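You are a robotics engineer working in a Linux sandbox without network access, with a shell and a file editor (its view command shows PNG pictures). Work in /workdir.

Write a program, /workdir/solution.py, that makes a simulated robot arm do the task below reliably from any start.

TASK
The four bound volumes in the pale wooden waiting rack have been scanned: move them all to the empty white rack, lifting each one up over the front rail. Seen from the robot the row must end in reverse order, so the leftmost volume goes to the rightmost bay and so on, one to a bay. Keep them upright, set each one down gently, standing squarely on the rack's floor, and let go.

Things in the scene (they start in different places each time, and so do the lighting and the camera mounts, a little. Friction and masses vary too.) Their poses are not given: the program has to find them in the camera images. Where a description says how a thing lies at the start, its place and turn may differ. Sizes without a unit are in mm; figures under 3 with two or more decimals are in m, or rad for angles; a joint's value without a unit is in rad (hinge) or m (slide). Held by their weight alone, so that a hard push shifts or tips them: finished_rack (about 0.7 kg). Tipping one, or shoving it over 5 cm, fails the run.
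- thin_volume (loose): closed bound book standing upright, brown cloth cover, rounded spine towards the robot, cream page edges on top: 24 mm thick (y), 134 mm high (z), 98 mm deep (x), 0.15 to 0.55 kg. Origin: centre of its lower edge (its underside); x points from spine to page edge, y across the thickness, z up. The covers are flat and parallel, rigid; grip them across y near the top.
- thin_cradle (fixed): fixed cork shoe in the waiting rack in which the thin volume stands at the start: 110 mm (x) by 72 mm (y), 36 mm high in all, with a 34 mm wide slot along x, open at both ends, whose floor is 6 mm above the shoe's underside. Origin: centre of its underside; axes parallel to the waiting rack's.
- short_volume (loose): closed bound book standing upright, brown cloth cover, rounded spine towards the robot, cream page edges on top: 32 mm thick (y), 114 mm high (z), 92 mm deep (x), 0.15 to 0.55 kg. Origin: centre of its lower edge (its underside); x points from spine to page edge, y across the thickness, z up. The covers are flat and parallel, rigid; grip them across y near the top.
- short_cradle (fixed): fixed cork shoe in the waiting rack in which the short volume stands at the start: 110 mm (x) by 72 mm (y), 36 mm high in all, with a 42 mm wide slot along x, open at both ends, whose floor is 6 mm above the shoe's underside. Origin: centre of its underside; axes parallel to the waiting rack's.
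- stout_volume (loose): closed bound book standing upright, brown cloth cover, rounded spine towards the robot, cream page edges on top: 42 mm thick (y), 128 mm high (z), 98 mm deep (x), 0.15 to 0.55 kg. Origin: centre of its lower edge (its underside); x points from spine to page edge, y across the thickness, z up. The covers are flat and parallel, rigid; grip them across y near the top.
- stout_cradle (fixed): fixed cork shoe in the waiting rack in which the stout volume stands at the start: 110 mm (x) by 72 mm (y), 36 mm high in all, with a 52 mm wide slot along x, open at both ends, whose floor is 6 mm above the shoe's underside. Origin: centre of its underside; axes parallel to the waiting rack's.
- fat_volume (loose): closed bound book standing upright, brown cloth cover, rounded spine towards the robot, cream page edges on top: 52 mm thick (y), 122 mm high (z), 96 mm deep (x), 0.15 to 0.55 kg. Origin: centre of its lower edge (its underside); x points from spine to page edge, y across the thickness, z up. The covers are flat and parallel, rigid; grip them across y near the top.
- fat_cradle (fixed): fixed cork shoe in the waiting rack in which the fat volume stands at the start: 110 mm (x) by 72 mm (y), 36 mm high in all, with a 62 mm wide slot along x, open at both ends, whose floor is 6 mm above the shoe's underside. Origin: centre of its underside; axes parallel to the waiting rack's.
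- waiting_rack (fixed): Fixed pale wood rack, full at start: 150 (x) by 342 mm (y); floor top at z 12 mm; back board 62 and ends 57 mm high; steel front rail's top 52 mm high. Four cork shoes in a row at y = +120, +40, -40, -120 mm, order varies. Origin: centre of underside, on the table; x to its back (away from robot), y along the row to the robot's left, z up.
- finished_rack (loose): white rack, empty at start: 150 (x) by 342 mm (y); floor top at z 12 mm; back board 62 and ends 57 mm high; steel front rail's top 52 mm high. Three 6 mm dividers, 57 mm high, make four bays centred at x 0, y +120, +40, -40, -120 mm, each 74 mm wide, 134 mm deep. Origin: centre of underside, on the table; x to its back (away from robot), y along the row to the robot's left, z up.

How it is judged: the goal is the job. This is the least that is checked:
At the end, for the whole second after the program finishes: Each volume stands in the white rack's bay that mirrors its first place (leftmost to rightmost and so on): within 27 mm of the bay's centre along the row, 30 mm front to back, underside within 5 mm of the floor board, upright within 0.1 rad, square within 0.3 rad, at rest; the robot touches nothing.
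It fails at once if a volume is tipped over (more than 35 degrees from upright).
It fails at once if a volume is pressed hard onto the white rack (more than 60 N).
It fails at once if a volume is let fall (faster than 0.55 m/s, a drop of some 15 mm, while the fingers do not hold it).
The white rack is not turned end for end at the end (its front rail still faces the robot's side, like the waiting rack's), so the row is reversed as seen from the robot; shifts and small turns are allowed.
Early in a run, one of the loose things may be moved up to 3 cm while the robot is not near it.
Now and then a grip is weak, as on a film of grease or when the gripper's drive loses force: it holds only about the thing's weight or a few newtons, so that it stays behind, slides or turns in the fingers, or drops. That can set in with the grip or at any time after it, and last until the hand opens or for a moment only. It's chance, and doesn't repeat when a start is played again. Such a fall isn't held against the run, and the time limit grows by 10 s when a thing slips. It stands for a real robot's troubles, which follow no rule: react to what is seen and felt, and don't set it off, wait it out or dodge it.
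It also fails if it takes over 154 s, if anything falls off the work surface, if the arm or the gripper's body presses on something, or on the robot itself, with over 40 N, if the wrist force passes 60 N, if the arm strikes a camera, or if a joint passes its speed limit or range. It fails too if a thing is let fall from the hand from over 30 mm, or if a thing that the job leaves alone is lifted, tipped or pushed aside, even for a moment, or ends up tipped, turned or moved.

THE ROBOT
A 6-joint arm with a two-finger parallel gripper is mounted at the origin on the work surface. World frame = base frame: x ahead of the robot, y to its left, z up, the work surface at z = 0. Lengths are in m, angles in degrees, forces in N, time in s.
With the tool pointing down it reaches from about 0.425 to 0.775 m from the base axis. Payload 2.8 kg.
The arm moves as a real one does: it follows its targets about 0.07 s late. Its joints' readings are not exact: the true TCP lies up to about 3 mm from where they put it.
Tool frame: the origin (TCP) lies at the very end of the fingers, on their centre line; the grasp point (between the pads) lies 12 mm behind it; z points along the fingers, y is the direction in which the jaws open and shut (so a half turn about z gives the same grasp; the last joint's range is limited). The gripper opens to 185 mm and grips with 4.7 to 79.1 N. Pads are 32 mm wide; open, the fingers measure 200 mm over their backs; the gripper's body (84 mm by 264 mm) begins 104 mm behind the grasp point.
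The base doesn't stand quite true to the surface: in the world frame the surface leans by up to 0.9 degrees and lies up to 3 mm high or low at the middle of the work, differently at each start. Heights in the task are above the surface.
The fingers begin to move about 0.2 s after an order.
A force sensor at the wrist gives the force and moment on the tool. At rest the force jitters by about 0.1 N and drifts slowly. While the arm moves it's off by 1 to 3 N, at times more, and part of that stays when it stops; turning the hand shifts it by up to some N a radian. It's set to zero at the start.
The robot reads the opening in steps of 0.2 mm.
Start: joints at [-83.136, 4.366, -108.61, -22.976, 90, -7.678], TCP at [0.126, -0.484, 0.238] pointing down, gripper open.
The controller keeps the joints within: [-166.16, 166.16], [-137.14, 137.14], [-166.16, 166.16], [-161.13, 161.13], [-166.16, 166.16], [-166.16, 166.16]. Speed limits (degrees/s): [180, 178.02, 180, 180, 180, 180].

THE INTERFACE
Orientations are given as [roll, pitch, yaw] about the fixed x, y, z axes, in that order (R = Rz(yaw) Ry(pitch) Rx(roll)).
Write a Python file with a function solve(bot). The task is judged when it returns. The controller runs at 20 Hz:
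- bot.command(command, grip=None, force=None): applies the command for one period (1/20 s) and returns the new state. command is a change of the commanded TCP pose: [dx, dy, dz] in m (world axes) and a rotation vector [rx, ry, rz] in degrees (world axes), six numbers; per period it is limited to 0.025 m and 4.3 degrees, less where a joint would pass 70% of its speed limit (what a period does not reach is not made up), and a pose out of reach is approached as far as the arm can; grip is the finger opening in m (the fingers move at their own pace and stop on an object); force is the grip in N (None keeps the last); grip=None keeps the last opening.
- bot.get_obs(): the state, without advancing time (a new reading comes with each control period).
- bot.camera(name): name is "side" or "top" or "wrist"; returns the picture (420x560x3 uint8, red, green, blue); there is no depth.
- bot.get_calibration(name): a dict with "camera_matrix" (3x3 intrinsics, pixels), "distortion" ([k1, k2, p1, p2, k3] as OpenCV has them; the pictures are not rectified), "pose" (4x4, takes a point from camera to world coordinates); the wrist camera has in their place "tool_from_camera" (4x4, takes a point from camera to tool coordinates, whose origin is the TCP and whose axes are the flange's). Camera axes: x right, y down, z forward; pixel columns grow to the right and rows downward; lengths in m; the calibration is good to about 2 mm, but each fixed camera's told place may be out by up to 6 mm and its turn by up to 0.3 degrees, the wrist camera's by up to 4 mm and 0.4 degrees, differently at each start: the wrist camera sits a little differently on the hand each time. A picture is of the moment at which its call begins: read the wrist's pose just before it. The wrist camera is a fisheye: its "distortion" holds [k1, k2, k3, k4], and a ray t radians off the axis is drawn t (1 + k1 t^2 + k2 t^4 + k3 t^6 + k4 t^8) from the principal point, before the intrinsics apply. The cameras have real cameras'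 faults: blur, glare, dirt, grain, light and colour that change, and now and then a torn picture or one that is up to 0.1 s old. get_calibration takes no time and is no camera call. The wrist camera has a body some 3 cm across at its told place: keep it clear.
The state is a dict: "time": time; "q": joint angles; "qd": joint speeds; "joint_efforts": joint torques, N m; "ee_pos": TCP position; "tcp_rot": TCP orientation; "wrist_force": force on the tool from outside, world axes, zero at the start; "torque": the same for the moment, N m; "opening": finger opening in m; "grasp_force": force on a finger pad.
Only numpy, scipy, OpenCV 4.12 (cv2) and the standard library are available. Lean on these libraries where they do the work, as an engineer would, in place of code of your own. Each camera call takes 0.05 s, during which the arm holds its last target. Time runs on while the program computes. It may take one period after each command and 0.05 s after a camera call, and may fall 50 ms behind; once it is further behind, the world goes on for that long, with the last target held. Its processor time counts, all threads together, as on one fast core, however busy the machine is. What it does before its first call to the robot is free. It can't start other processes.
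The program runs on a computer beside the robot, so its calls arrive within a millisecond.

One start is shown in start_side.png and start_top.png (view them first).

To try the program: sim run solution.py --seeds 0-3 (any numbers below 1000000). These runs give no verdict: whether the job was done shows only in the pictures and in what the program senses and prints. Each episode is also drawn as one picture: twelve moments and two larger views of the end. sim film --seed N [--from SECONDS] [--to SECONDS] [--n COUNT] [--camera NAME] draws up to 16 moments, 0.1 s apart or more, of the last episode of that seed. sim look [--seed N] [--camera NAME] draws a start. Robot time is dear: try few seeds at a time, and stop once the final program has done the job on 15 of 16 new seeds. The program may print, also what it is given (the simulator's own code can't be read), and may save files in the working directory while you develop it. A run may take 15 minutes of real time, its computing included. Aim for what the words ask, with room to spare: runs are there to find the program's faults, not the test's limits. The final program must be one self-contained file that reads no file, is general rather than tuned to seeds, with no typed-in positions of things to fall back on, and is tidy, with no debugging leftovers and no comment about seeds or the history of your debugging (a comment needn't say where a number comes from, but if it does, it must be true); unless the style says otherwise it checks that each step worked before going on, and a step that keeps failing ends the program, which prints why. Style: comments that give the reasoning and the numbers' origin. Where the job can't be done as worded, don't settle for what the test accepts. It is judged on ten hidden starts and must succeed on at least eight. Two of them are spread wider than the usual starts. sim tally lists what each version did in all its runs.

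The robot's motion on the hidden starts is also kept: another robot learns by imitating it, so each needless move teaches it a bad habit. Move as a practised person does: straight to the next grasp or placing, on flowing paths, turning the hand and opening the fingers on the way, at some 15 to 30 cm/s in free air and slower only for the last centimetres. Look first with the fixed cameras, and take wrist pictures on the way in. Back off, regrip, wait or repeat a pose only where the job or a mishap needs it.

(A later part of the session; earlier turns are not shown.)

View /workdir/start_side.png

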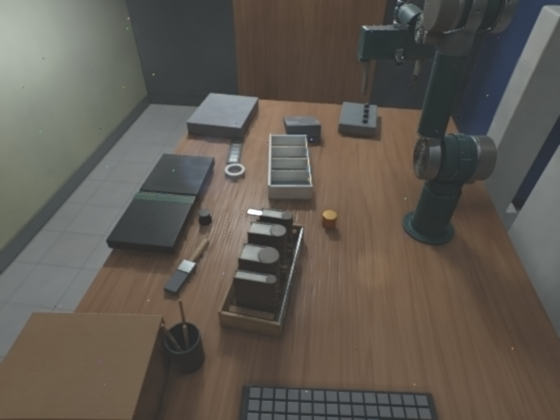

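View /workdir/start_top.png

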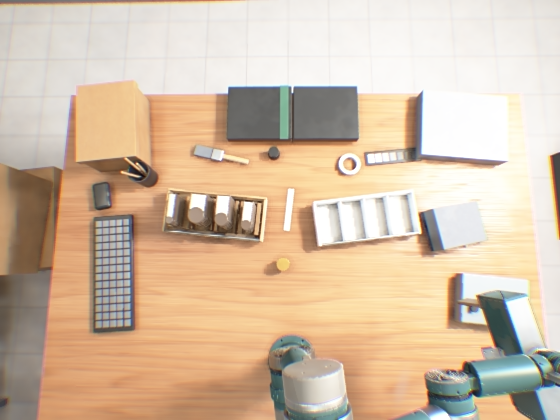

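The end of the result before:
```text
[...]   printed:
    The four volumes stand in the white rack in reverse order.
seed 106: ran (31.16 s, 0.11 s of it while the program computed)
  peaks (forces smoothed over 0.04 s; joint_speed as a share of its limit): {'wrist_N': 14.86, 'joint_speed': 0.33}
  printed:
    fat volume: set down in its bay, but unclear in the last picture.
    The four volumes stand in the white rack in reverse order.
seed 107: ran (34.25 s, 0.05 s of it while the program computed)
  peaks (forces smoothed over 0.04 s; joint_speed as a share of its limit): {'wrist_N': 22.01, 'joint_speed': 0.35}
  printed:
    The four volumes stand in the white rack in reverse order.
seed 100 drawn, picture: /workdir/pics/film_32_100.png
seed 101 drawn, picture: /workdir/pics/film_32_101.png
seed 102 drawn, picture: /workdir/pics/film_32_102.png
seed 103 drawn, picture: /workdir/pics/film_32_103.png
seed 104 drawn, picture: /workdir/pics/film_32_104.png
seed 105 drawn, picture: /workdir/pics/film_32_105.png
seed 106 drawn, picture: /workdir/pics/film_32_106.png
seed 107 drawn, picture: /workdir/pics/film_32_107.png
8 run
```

```bash
cd /workdir; cat > ends.py <<'E'
import cv2,numpy as np,sys,glob,subprocess
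T=[]
for s in range(int(sys.argv[1]),int(sys.argv[2])+1):
    f=cv2.imread(sorted(glob.glob(f'pics/film_*_{s}.png'))[-1])
    p=subprocess.run(['sim','look','--seed',str(s),'--camera','top'],capture_output=True,text=True).stdout.split()[-1]
    a=cv2.resize(cv2.imread(p)[130:280,130:450],(448,210),interpolation=cv2.INTER_CUBIC)
    b=cv2.resize(f[845:945,190:410],(462,210),interpolation=cv2.INTER_CUBIC)
    cv2.putText(a,str(s),(5,20),0,.7,(0,255,255),2); T.append(np.hstack([a,b]))
cv2.imwrite('m.png',np.vstack([np.hstack(T[i:i+2]) for i in range(0,len(T),2)]))
E
python3 ends.py 100 107
```

View /workdir/m.png

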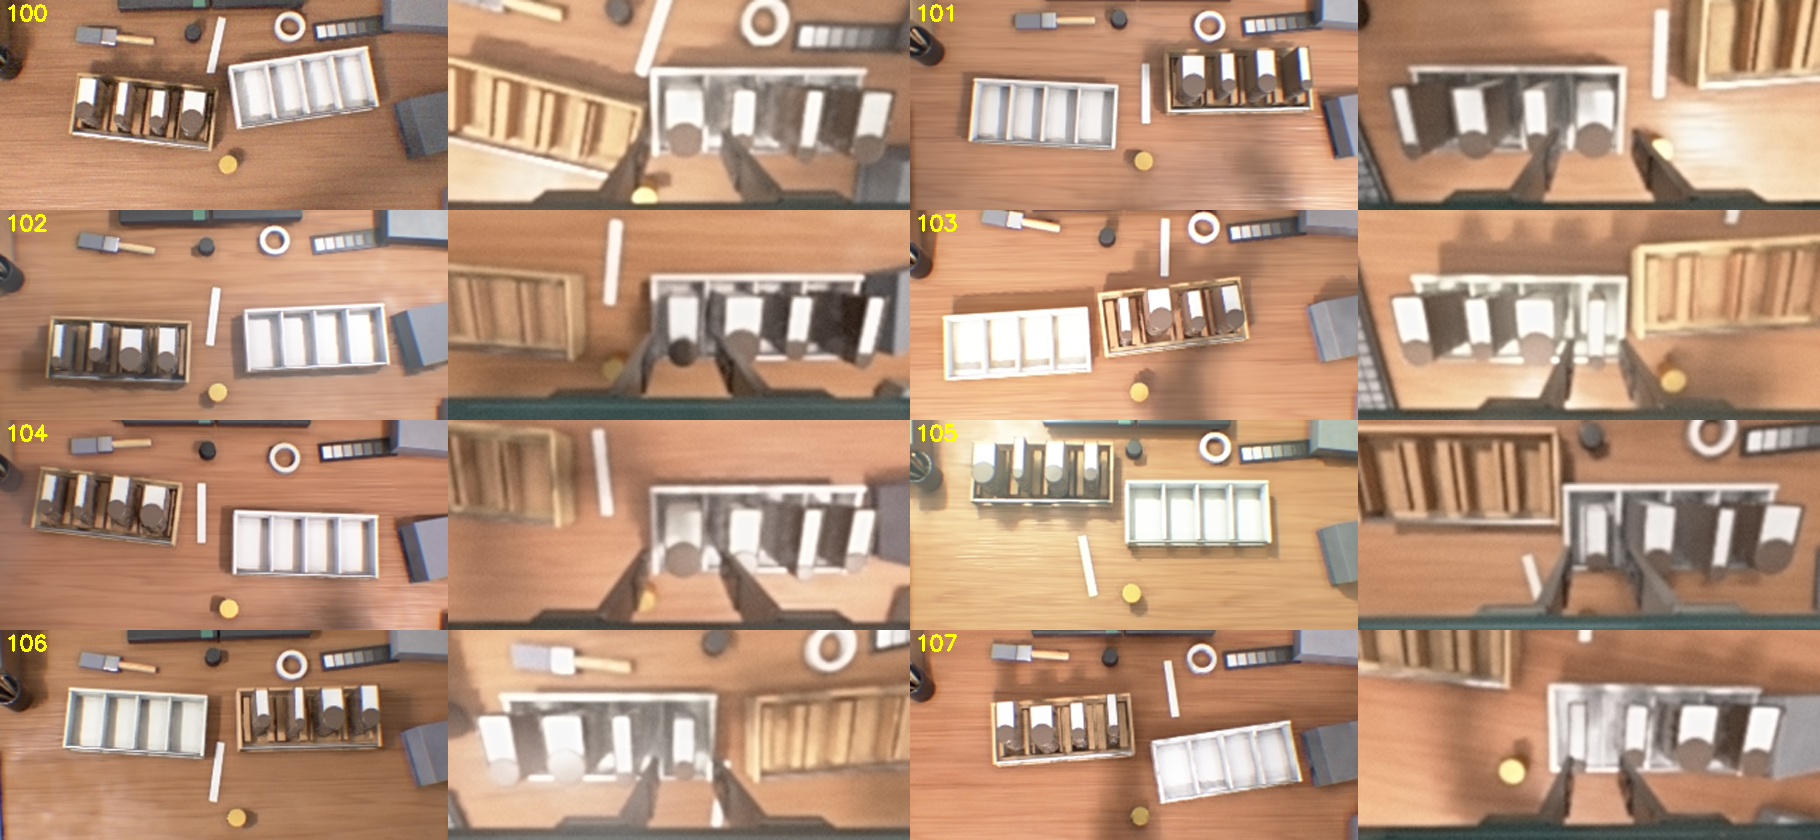

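```bash
cd /workdir; sim run solution.py --seeds 108-115 | grep -v drawn; python3 ends.py 108 115
```

View /workdir/m.png

```bash
cd /workdir; sed -n '440,$p' solution.py
```

```text
seed 108: ran (34.16 s, 0.26 s of it while the program computed)
  peaks (forces smoothed over 0.04 s; joint_speed as a share of its limit): {'wrist_N': 21.0, 'joint_speed': 0.35}
  printed:
    short volume: set down in its bay, but unclear in the last picture.
    The four volumes stand in the white rack in reverse order.
seed 109: ran (33.73 s, 0.13 s of it while the program computed)
  peaks (forces smoothed over 0.04 s; joint_speed as a share of its limit): {'wrist_N': 21.21, 'joint_speed': 0.39}
  printed:
    The four volumes stand in the white rack in reverse order.
seed 110: ran (31.27 s, 0.07 s of it while the program computed)
  peaks (forces smoothed over 0.04 s; joint_speed as a share of its limit): {'wrist_N': 12.53, 'joint_speed': 0.35}
  printed:
    The four volumes stand in the white rack in reverse order.
seed 111: ran (32.35 s)
  peaks (forces smoothed over 0.04 s; joint_speed as a share of its limit): {'wrist_N': 18.31, 'joint_speed': 0.31}
  printed:
    The four volumes stand in the white rack in reverse order.
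seed 112: ran (32.37 s, 0.17 s of it while the program computed)
  peaks (forces smoothed over 0.04 s; joint_speed as a share of its limit): {'wrist_N': 17.74, 'joint_speed': 0.4}
  printed:
    The four volumes stand in the white rack in reverse order.
seed 113: ran (35.4 s, 0.1 s of it while the program computed)
  peaks (forces smoothed over 0.04 s; joint_speed as a share of its limit): {'wrist_N': 18.84, 'joint_speed': 0.32}
  printed:
    The four volumes stand in the white rack in reverse order.
seed 114: ran (34.62 s, 0.17 s of it while the program computed)
  peaks (forces smoothed over 0.04 s; joint_speed as a share of its limit): {'wrist_N': 12.02, 'joint_speed': 0.36}
  printed:
    The four volumes stand in the white rack in reverse order.
seed 115: ran (32.4 s)
  peaks (forces smoothed over 0.04 s; joint_speed as a share of its limit): {'wrist_N': 12.53, 'joint_speed': 0.33}
  printed:
    The four volumes stand in the white rack in reverse order.
8 run
```

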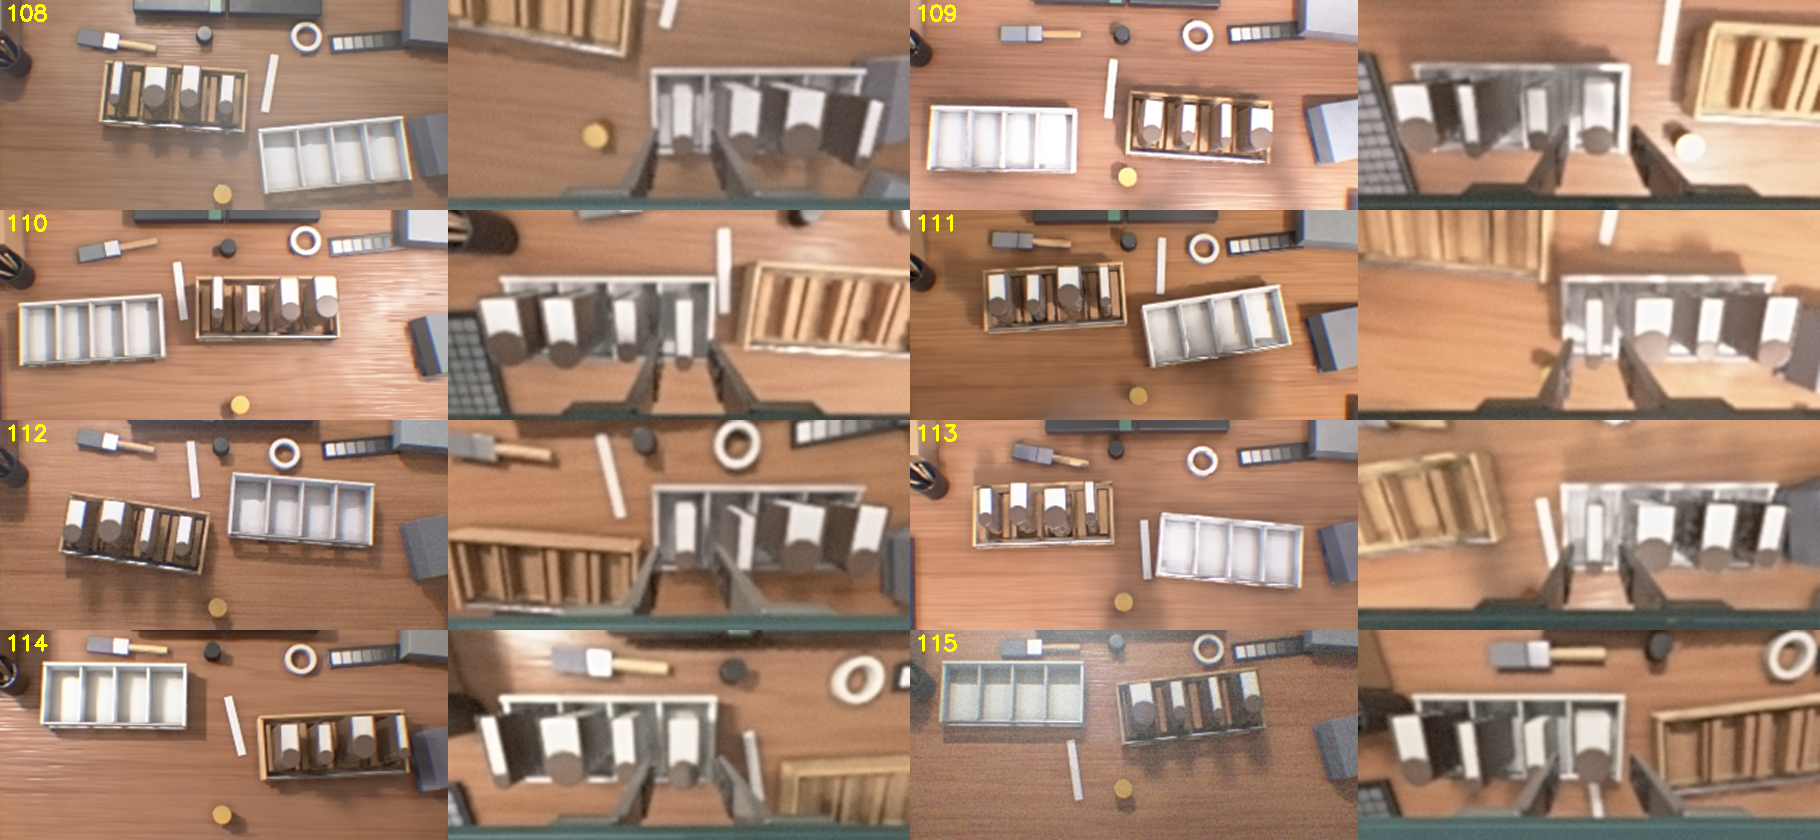

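```text
            self.plan[[0, 2]] += self.plan[1] / 2
            self.plan = np.delete(self.plan, 1, axis=0)
            self.step()
        self.state = self.bot.get_obs()
        calibration = self.calibration[name]
        at = self.tool @ self.mount if name == "wrist" else calibration["pose"]
        return View(self.bot.camera(name), calibration, at)

    def hop(self, goal, needed):
        """Plan one arc up, across and down to goal, above the heights needed(xy) on the way.
        The way across ends as the last stroke begins to slow, RAMP periods before the end:
        the moment for a wrist picture, because one that is 0.1 s old is then still right in
        x and y. Returns the period in which the way across begins."""
        start = self.goal
        change = goal - start
        s = stroke(np.linalg.norm(change[:2]), CRUISE, 11)
        across = np.outer(s, change * FLAT)

        # Bow outwards if the straight line passes too near the base.
        line = start[:2] + across[:, :2]
        radius = np.linalg.norm(line, axis=1)
        lack = min(MIN_RADIUS, np.hypot(*start[:2]), radius[-1]) - radius
        if lack.max() > 0.002:
            bow, nearest = 4 * s * (1 - s), np.argmax(lack)
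            across[:, :2] += np.outer(bow, line[nearest] / radius[nearest]) * np.max(lack / (bow + 0.05))

        need = needed(start[:2] + across[:, :2])
        need[np.linalg.norm(across[:, :2], axis=1) < 0.003] = 0     # still on the way straight up
        apex = max(need.max() + 0.008, goal[2] + SINK * RAMP * PERIOD, start[2])
        up = (apex - start[2]) * stroke(apex - start[2], RISE)
        down = (apex - goal[2]) * stroke(apex - goal[2], SINK)

        def after(profile, periods):
            return np.interp(periods + np.arange(len(s)), np.arange(len(profile)), profile, left=0)

        # Each stroke starts as early as the things underneath allow.
        go = next(n for n in itertools.count() if np.all(start[2] + after(up, n) >= need))
        earliest = max(go + len(s) + RAMP - 2 - len(down), len(up) - RAMP, 0)
        sink = next(n for n in itertools.count(earliest)
                    if np.all(start[2] + after(up, go) - after(down, go - n) >= need))
        self.add(np.outer(up, UP))
        self.add(across, go)
        self.add(np.outer(down, -UP), sink)
        return go

    def descend(self, goal):
        """Carry on from the end of a hop to goal. A sideways correction of more than a few mm
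        holds the descent back until it is nearly made."""
        change = goal - self.goal
        periods = self.shift(change * FLAT, 0.1, 4)
        self.shift(change * UP, SINK, delay=max(periods - 5, 0))


# ------------------------------------------------------------------- the job
DEPTH = 0.035               # fingertips below a volume's top: well above its middle (57 mm at
                            # least), so that it hangs upright, yet with some room to slide
GAP = 0.011                 # between an open pad and the cover. Volumes stand about 33 mm apart
                            # or more, which leaves as much again behind the 7.5 mm finger
GRIP = 16.0                 # N. In trials a volume slid at about 2.3 times the grip, so this bears
                            # over six times the heaviest but gives way before the rack gets 60 N
SQUEEZE = 75.0              # N, near the gripper's most, for a grip that is failing
HEADROOM = 0.030            # under a carried volume, in case it has slid unseen
LEAN = np.tan(np.radians(0.9))          # the most that the table leans
FOUND = 0.65                # share of an outline that must be seen for a fit to be believed
TRIES = 4


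class Mishap(Exception):
    """A step did not work and the volume is not aloft: look for it and begin again."""


class Failure(Exception):
    """The job cannot go on."""


class Volume:
    def __init__(self, size, at, bay):
        self.size, self.outline = size, page_outline(size)
        self.pose = at
        self.base = SHOE_FLOOR      # height above the table of what it stands on
        self.bay = bay              # y of its goal in the white rack
        self.placed = False


class Job:
    def __init__(self, bot):
        self.arm = Arm(bot)
        self.top_error = None       # what the wrist camera finds less what the top camera found
        self.hold = None            # follows the volume in the fingers
        self.stood = None           # that volume's pose when it was gripped
        self.in_hand = None         # the same in the tool frame
        self.rack, self.waiting, self.volumes = self.find_things()
        self.calibrate_wrist()

    # ---- looking
    def find_things(self):
        """The white rack, the waiting rack and the volumes, as the top camera has them."""
        for _ in range(2 * TRIES):
            rack, row = survey(self.arm.look("top"))
            fits = [fit for _, fit in row]
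            if rack.share > 0.4 and np.mean([fit.share for fit in fits]) > FOUND:   # glare may hide parts
                waiting = pose(np.mean([fit.pose[:3, 3] for fit in fits], 0) * (1, 1, 0),
                               (0, 0, np.mean([yaw_of(fit.pose) for fit in fits])))
                return rack.pose, waiting, [Volume(size, fit.pose, -y)      # -y: the mirrored bay
                                            for (size, fit), y in zip(row, ROW)]
        raise Failure("the top camera does not show the white rack and four volumes")

    def calibrate_wrist(self):
        """The camera's told place is up to 4 mm and 0.4 degrees out. Move it to where the
        fingers appear in their true place, since everything is done relative to them."""
        arm = self.arm
        for _ in range(TRIES):
            view = arm.look()
            fit = view.fit(finger_outline(arm.state["opening"]), arm.tool,
                           (0.007, 0.007, 0.005, 0, 0, 0))
            if fit.share > FOUND:
                arm.mount = np.linalg.inv(fit.pose) @ arm.tool @ arm.mount
                return
        print("The fingers were not made out; the wrist camera's told place is used.")

    def hiding(self):
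        """Everything known that may block the wrist camera's view."""
        tool = self.arm.tool
        return ([body_box(tool)] + finger_boxes(tool, self.arm.state["opening"])
                + [volume_box(v.size, v.pose) for v in self.volumes])

    def see(self, find):
        """The pose from the first wrist picture in which find(view) is believable, or None.
        Should the first be torn or dazzled, the arm ends its hop and looks again from there.
        Dirt on the lens stays put, so in the end half of the outline will do."""
        for needed in [FOUND] * (TRIES - 1) + [0.5]:
            view = self.arm.look()
            self.arm.resync()
            fit = find(view)
            if fit.share > needed:
                return fit.pose
            self.arm.run()
        return None

    def find_volume(self, view, volume, astray):
        if self.top_error is None:
            # First the four as one rigid row: its length gives their height far better than one
            # top would, and it shows the top camera's error, much alike for all that it saw.
            into = np.linalg.inv(self.waiting)
            outline = np.vstack([moved_outline(v.outline, into @ v.pose) for v in self.volumes])
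            row = view.fit(outline, self.waiting, (0.03, 0.03, 0.012, 0, 0, 0.02), self.hiding())
            if row.share < 0.5:
                return row
            self.top_error = pose((*(row.pose - self.waiting)[:2, 3], 0))
            self.rack, self.waiting = self.top_error @ self.rack, row.pose
            for v in self.volumes:
                v.pose = row.pose @ into @ v.pose
        reach = (0.04, 0.04, 0, 0, 0, 0.4) if astray else (0.03, 0.015, 0, 0, 0, 0.06)
        fit = view.fit(volume.outline, volume.pose, reach, self.hiding())
        others = [v for v in self.volumes if v is not volume]
        if any(np.linalg.norm((fit.pose - v.pose)[:2, 3]) < 0.03 for v in others):
            return Fit(fit.pose, 0.0)
        return fit

    def find_rack(self, view):
        """The white rack, which may have been moved. It is measured best while empty: later the
        volumes hide its far end, and white clutter can pass for the near one. From then on the
        last volume placed joins the outline, and a pose that still fits is kept."""
        outline = RACK_OUTLINE
        placed = [v for v in self.volumes if v.placed]
        if placed:
            inside = np.linalg.inv(self.rack) @ placed[-1].pose
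            outline = np.vstack([outline, moved_outline(placed[-1].outline, inside)])
            fit = view.fit(outline, self.rack, (0.003, 0.003, 0.012, 0, 0, 0.01), self.hiding())
            if fit.share > FOUND and np.linalg.norm((fit.pose - self.rack)[:2, 3]) < 0.007:
                return Fit(self.rack, fit.share)
        return view.fit(outline, self.rack, (0.04, 0.04, 0.01, 0, 0, 0.1), self.hiding())

    def watch(self, view, volume):
        """Update the held volume's pose from a wrist picture; returns how far it has slid."""
        slid = self.hold.slide(view)
        volume.pose = self.arm.tool @ self.in_hand @ pose((0, 0, -slid))
        return slid

    def in_bay(self, volume):
        """Whether a volume stands well in its bay. One that leans on a divider has its top
        over 35 mm from the middle, so the top's place also shows that it is upright."""
        at = np.linalg.inv(self.rack) @ volume.pose
        return max(abs(at[0, 3]), abs(at[1, 3] - volume.bay)) < 0.02 and abs(yaw_of(at)) < 0.15

    def needed(self, half_x, half_y, hang, load=None):
        """For a hop: the TCP's least height over each xy, for something of this half size that
        must stay hang above racks and volumes. 18 mm is added all round for the top camera's
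        error (6 mm, and 0.3 degrees at 1.2 m) and for the turn between the racks."""
        things = [(rack @ pose((0, 0, BACK)), RACK_X, RACK_Y) for rack in (self.rack, self.waiting)]
        things += [(v.pose, v.size.deep / 2, v.size.thick / 2) for v in self.volumes if v is not load]

        def heights(xy):
            need = np.full(len(xy), BACK + hang)
            for top, x, y in things:
                local = (xy - top[:2, 3]) @ top[:2, :2]
                over = np.all(np.abs(local) < (x + half_x + 0.018, y + half_y + 0.018), axis=1)
                need[over] = np.maximum(need[over], top[2, 3] + hang)
            return need
        return heights

    # ---- feeling
    def unpushed(self):
        """The upward force on the hand just before now; this takes out the sensor's drift."""
        return np.median(self.arm.lifts[-8:-2])

    def pushed(self, newtons):
        return self.arm.lifts[-1] - self.unpushed() > newtons

    def grip_failing(self, volume):
        """Checked every period of a carry: whether the pads' force has gone. Raises a Mishap if
        the fingers have closed on nothing."""
        arm = self.arm
        if arm.state["opening"] < volume.size.thick - 0.004:
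            self.guess_landing(volume)
            arm.brake()
            raise Mishap("it slipped out of the fingers")
        return arm.state["grasp_force"] < 0.4 * GRIP

    def guess_landing(self, volume):
        """Where to look for a lost volume: at its old place if the hand has hardly left that,
        otherwise on whatever lies below the hand."""
        x, y, _ = self.arm.state["ee_pos"]
        if np.linalg.norm((x, y) - self.stood[:2, 3]) < 0.06:
            volume.pose = self.stood
            return
        volume.base = 0.0
        for rack, floor in ((self.waiting, SHOE_FLOOR), (self.rack, FLOOR)):
            if np.all(np.abs(apply(np.linalg.inv(rack), (x, y, 0))[:2]) < (RACK_X, RACK_Y)):
                volume.base = floor
        volume.pose = pose((x, y, self.waiting[2, 3] + volume.base + volume.size.high),
                           (0, 0, self.arm.sent[3]))

    # ---- handling
    def approach(self, volume, astray):
        """Hop to just above a volume and find it on the way down. After a mishap (astray) it may
        stand on a shoe's wall or a rack's rim, up to 45 mm higher, so the hand stays above that."""
        arm = self.arm
        opening = volume.size.thick + 2 * GAP
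        arm.hop(above(volume.pose, 0.055 if astray else 0.012), self.needed(PAD_X, 0.045, 0.02))
        # The fingers change their opening on the way, once they are above every volume.
        arm.run(RAMP + 1, lambda: arm.sent[2] > max(v.pose[2, 3] for v in self.volumes))
        arm.grip = opening
        arm.run(RAMP + 1)
        if not arm.wait(lambda: abs(arm.state["opening"] - opening) < 0.004, 1.5):
            raise Failure("the fingers do not take up their opening")
        seen = self.see(lambda view: self.find_volume(view, volume, astray))
        if seen is None and astray:
            raise Failure(f"the {volume.size.name} volume is not to be seen upright where it was left")
        if seen is None:
            raise Mishap("it is not where it was seen")
        volume.pose = seen

    def grasp(self, volume):
        arm = self.arm
        arm.descend(above(volume.pose, -DEPTH))
        if arm.run(3, lambda: self.pushed(8)):      # the sensor errs by 3 N or so at speed
            arm.stop_at_contact()
            raise Mishap("a finger came down on something")
        arm.grip, arm.force = 0.0, GRIP     # the fingers start 0.2 s later, as the hand arrives
        arm.run()
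        if not any(v.placed for v in self.volumes):
            # While they close, see whether the white rack is still where it was.
            fit = arm.look("top").fit(RACK_OUTLINE, np.linalg.inv(self.top_error) @ self.rack,
                                      (0.04, 0.04, 0, 0, 0, 0.1))
            if fit.share > 0.8:             # less if the arm hides it
                self.rack = self.top_error @ fit.pose
        firm = arm.wait(lambda: arm.state["grasp_force"] > 0.7 * GRIP, 0.8)
        if not firm or abs(arm.state["opening"] - volume.size.thick) > 0.004:
            raise Mishap(f"no firm grip ({arm.state['grasp_force']:.0f} N at "
                         f"{arm.state['opening'] * 1000:.0f} mm)")
        # The pads have turned it square and centred it; along x it stays where it stood.
        top = apply(np.linalg.inv(arm.tool), volume.pose[:3, 3])
        self.stood, self.in_hand = volume.pose, pose(top * (1, 0, 1), (np.pi, 0, 0))
        view = arm.look()
        self.hold = Hold(view, volume.size, arm.tool @ self.in_hand, arm.tool)

    def carry(self, volume):
        """Lift the held volume clear of the rail and the others, and stand it in its bay."""
        arm, size = self.arm, volume.size
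        source = arm.sent.copy()
        hang = size.high - DEPTH            # from the TCP down to the volume's underside
        slid = 0.0

        def find(view):
            nonlocal slid
            slid = self.watch(view, volume)
            return self.find_rack(view)

        for attempt in range(2):
            go = arm.hop(above(self.rack @ pose((0, volume.bay, 0)), RIM + hang + 0.012),
                         self.needed(size.deep / 2, size.thick / 2, hang + HEADROOM, volume))
            if attempt == 0:
                self.check_lift(volume, source, go)
            while arm.run(RAMP + 1, lambda: self.grip_failing(volume)):
                arm.force = SQUEEZE
            rack = self.see(find)
            if rack is None:
                continue
            for v in self.volumes:
                if v.placed:
                    v.pose = rack @ np.linalg.inv(self.rack) @ v.pose
            self.rack = rack

            # The height is reckoned from where the volume stood, give or take the table's lean
            # over the distance and 5 mm for the arm's own error at the two places.
            goal = above(rack @ pose((-self.in_hand[0, 3], volume.bay, 0)), 0)
            goal[2] = source[2] - volume.base + FLOOR
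            if self.lower(volume, goal, slid, 0.005 + LEAN * np.linalg.norm((goal - source)[:2])):
                volume.base = FLOOR
                return
            print(f"{size.name} volume: it did not come down on the bay's floor.")
        raise Failure(f"the {size.name} volume cannot be set down in the white rack")

    def check_lift(self, volume, source, go):
        """Follow the plan up to period go, when the way across begins. A grip that has failed by
        then is renewed while the volume's old place is still below it."""
        arm = self.arm
        failing = arm.run(len(arm.plan) - max(go - 1, RAMP + 1), lambda: self.grip_failing(volume))
        slid = self.hold.slide(arm.look())
        if failing or slid > 0:
            arm.force = SQUEEZE
            arm.brake()
            if not self.lower(volume, source, slid, 0.003):
                raise Failure(f"the {volume.size.name} volume slides and cannot be put back")
            volume.pose = self.stood
            raise Mishap("the grip was weak, so it was put back")

    def lower(self, volume, goal, slid, doubt):
        """Set the volume down by feel. Unless it has slid, it lands with the hand within doubt
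        of goal; the hand creeps over those heights. Returns whether it stands on the floor."""
        arm = self.arm

        def landed(newtons):
            # No squeeze for a grip that fails only now: the volume may land early, at speed,
            # and must then be able to give way in the fingers.
            self.grip_failing(volume)
            return self.pushed(newtons)

        if slid > 0:
            arm.force = SQUEEZE
        if arm.force == SQUEEZE:
            doubt += 0.012                  # the slide is known only to about this
        while True:
            start = goal + UP * (slid + doubt + CREEP * RAMP * PERIOD / 2)
            start[2] = min(start[2], arm.goal[2])
            arm.descend(start)
            fast = max(len(arm.plan) - RAMP, 0)
            arm.shift(UP * (goal[2] - doubt - 0.012 - start[2]), CREEP, delay=fast)

            # The sensor is 3 N or so out at speed, but at a creep it is quiet enough to feel the
            # lightest volume (1.5 N) land even in a grip that bears no more than its weight.
            felt = (arm.run(len(arm.plan) - fast - RAMP, lambda: landed(6))
                    or arm.run(0, lambda: landed(2.5)))
            unpushed = self.unpushed()
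            arm.stop_at_contact()
            self.grip_failing(volume)
            if not felt or arm.lifts[-1] > unpushed + 2:    # a floor still pushes; noise does not
                break

        # A divider or the rail would have stopped it 40 mm or more above the floor. A landing
        # too soft to feel shows in the volume having been pushed up between the fingers.
        now = self.watch(arm.look(), volume)
        height = arm.state["ee_pos"][2] - goal[2] - now
        return height < 0.026 and (felt or now < slid)

    def release(self, volume):
        arm = self.arm
        arm.grip, arm.force = volume.size.thick + 2 * GAP, GRIP
        if not arm.wait(lambda: arm.state["opening"] > volume.size.thick + 0.003, 1.5):
            raise Failure("the fingers do not open")

    def move(self, volume, astray=False):
        volume.placed = False
        for _ in range(TRIES):
            try:
                self.approach(volume, astray)
                if not self.in_bay(volume):     # it may have slipped into its own bay
                    self.grasp(volume)
                    self.carry(volume)
                    self.release(volume)
                volume.placed = True
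                return
            except Mishap as mishap:
                print(f"{volume.size.name} volume: {mishap}.")
                self.release(volume)
                astray = True
        raise Failure(f"the {volume.size.name} volume was tried {TRIES} times")

    def inspect(self):
        """Lift the fingers clear and look along the finished row; returns any misplaced volumes."""
        arm = self.arm
        clear = max(v.pose[2, 3] for v in self.volumes) + 0.05
        arm.shift(UP * max(clear - arm.goal[2], 0), RISE)
        arm.run()
        view = arm.look()
        for v in self.volumes:
            fit = view.fit(v.outline, v.pose, (0.02, 0.03, 0, 0, 0, 0.1), self.hiding())
            if fit.share > FOUND:
                v.pose = fit.pose
            else:
                print(f"{v.size.name} volume: set down in its bay, but unclear in the last picture.")
        return [v for v in self.volumes if not self.in_bay(v)]

    def run(self):
        # Farthest first: each volume then goes to the farthest free bay, and none is carried
        # over one that stands unsupported in the white rack.
        self.volumes.sort(key=lambda v: -np.linalg.norm((v.pose - self.rack)[:2, 3]))
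        for volume in self.volumes:
            self.move(volume)
        for _ in range(TRIES):
            misplaced = self.inspect()
            if not misplaced:
                return
            self.move(misplaced[0], astray=True)
        raise Failure("the finished row keeps looking wrong")


def solve(bot):
    try:
        Job(bot).run()
        print("The four volumes stand in the white rack in reverse order.")
    except Failure as failure:
        print(f"Stopped: {failure}.")
```

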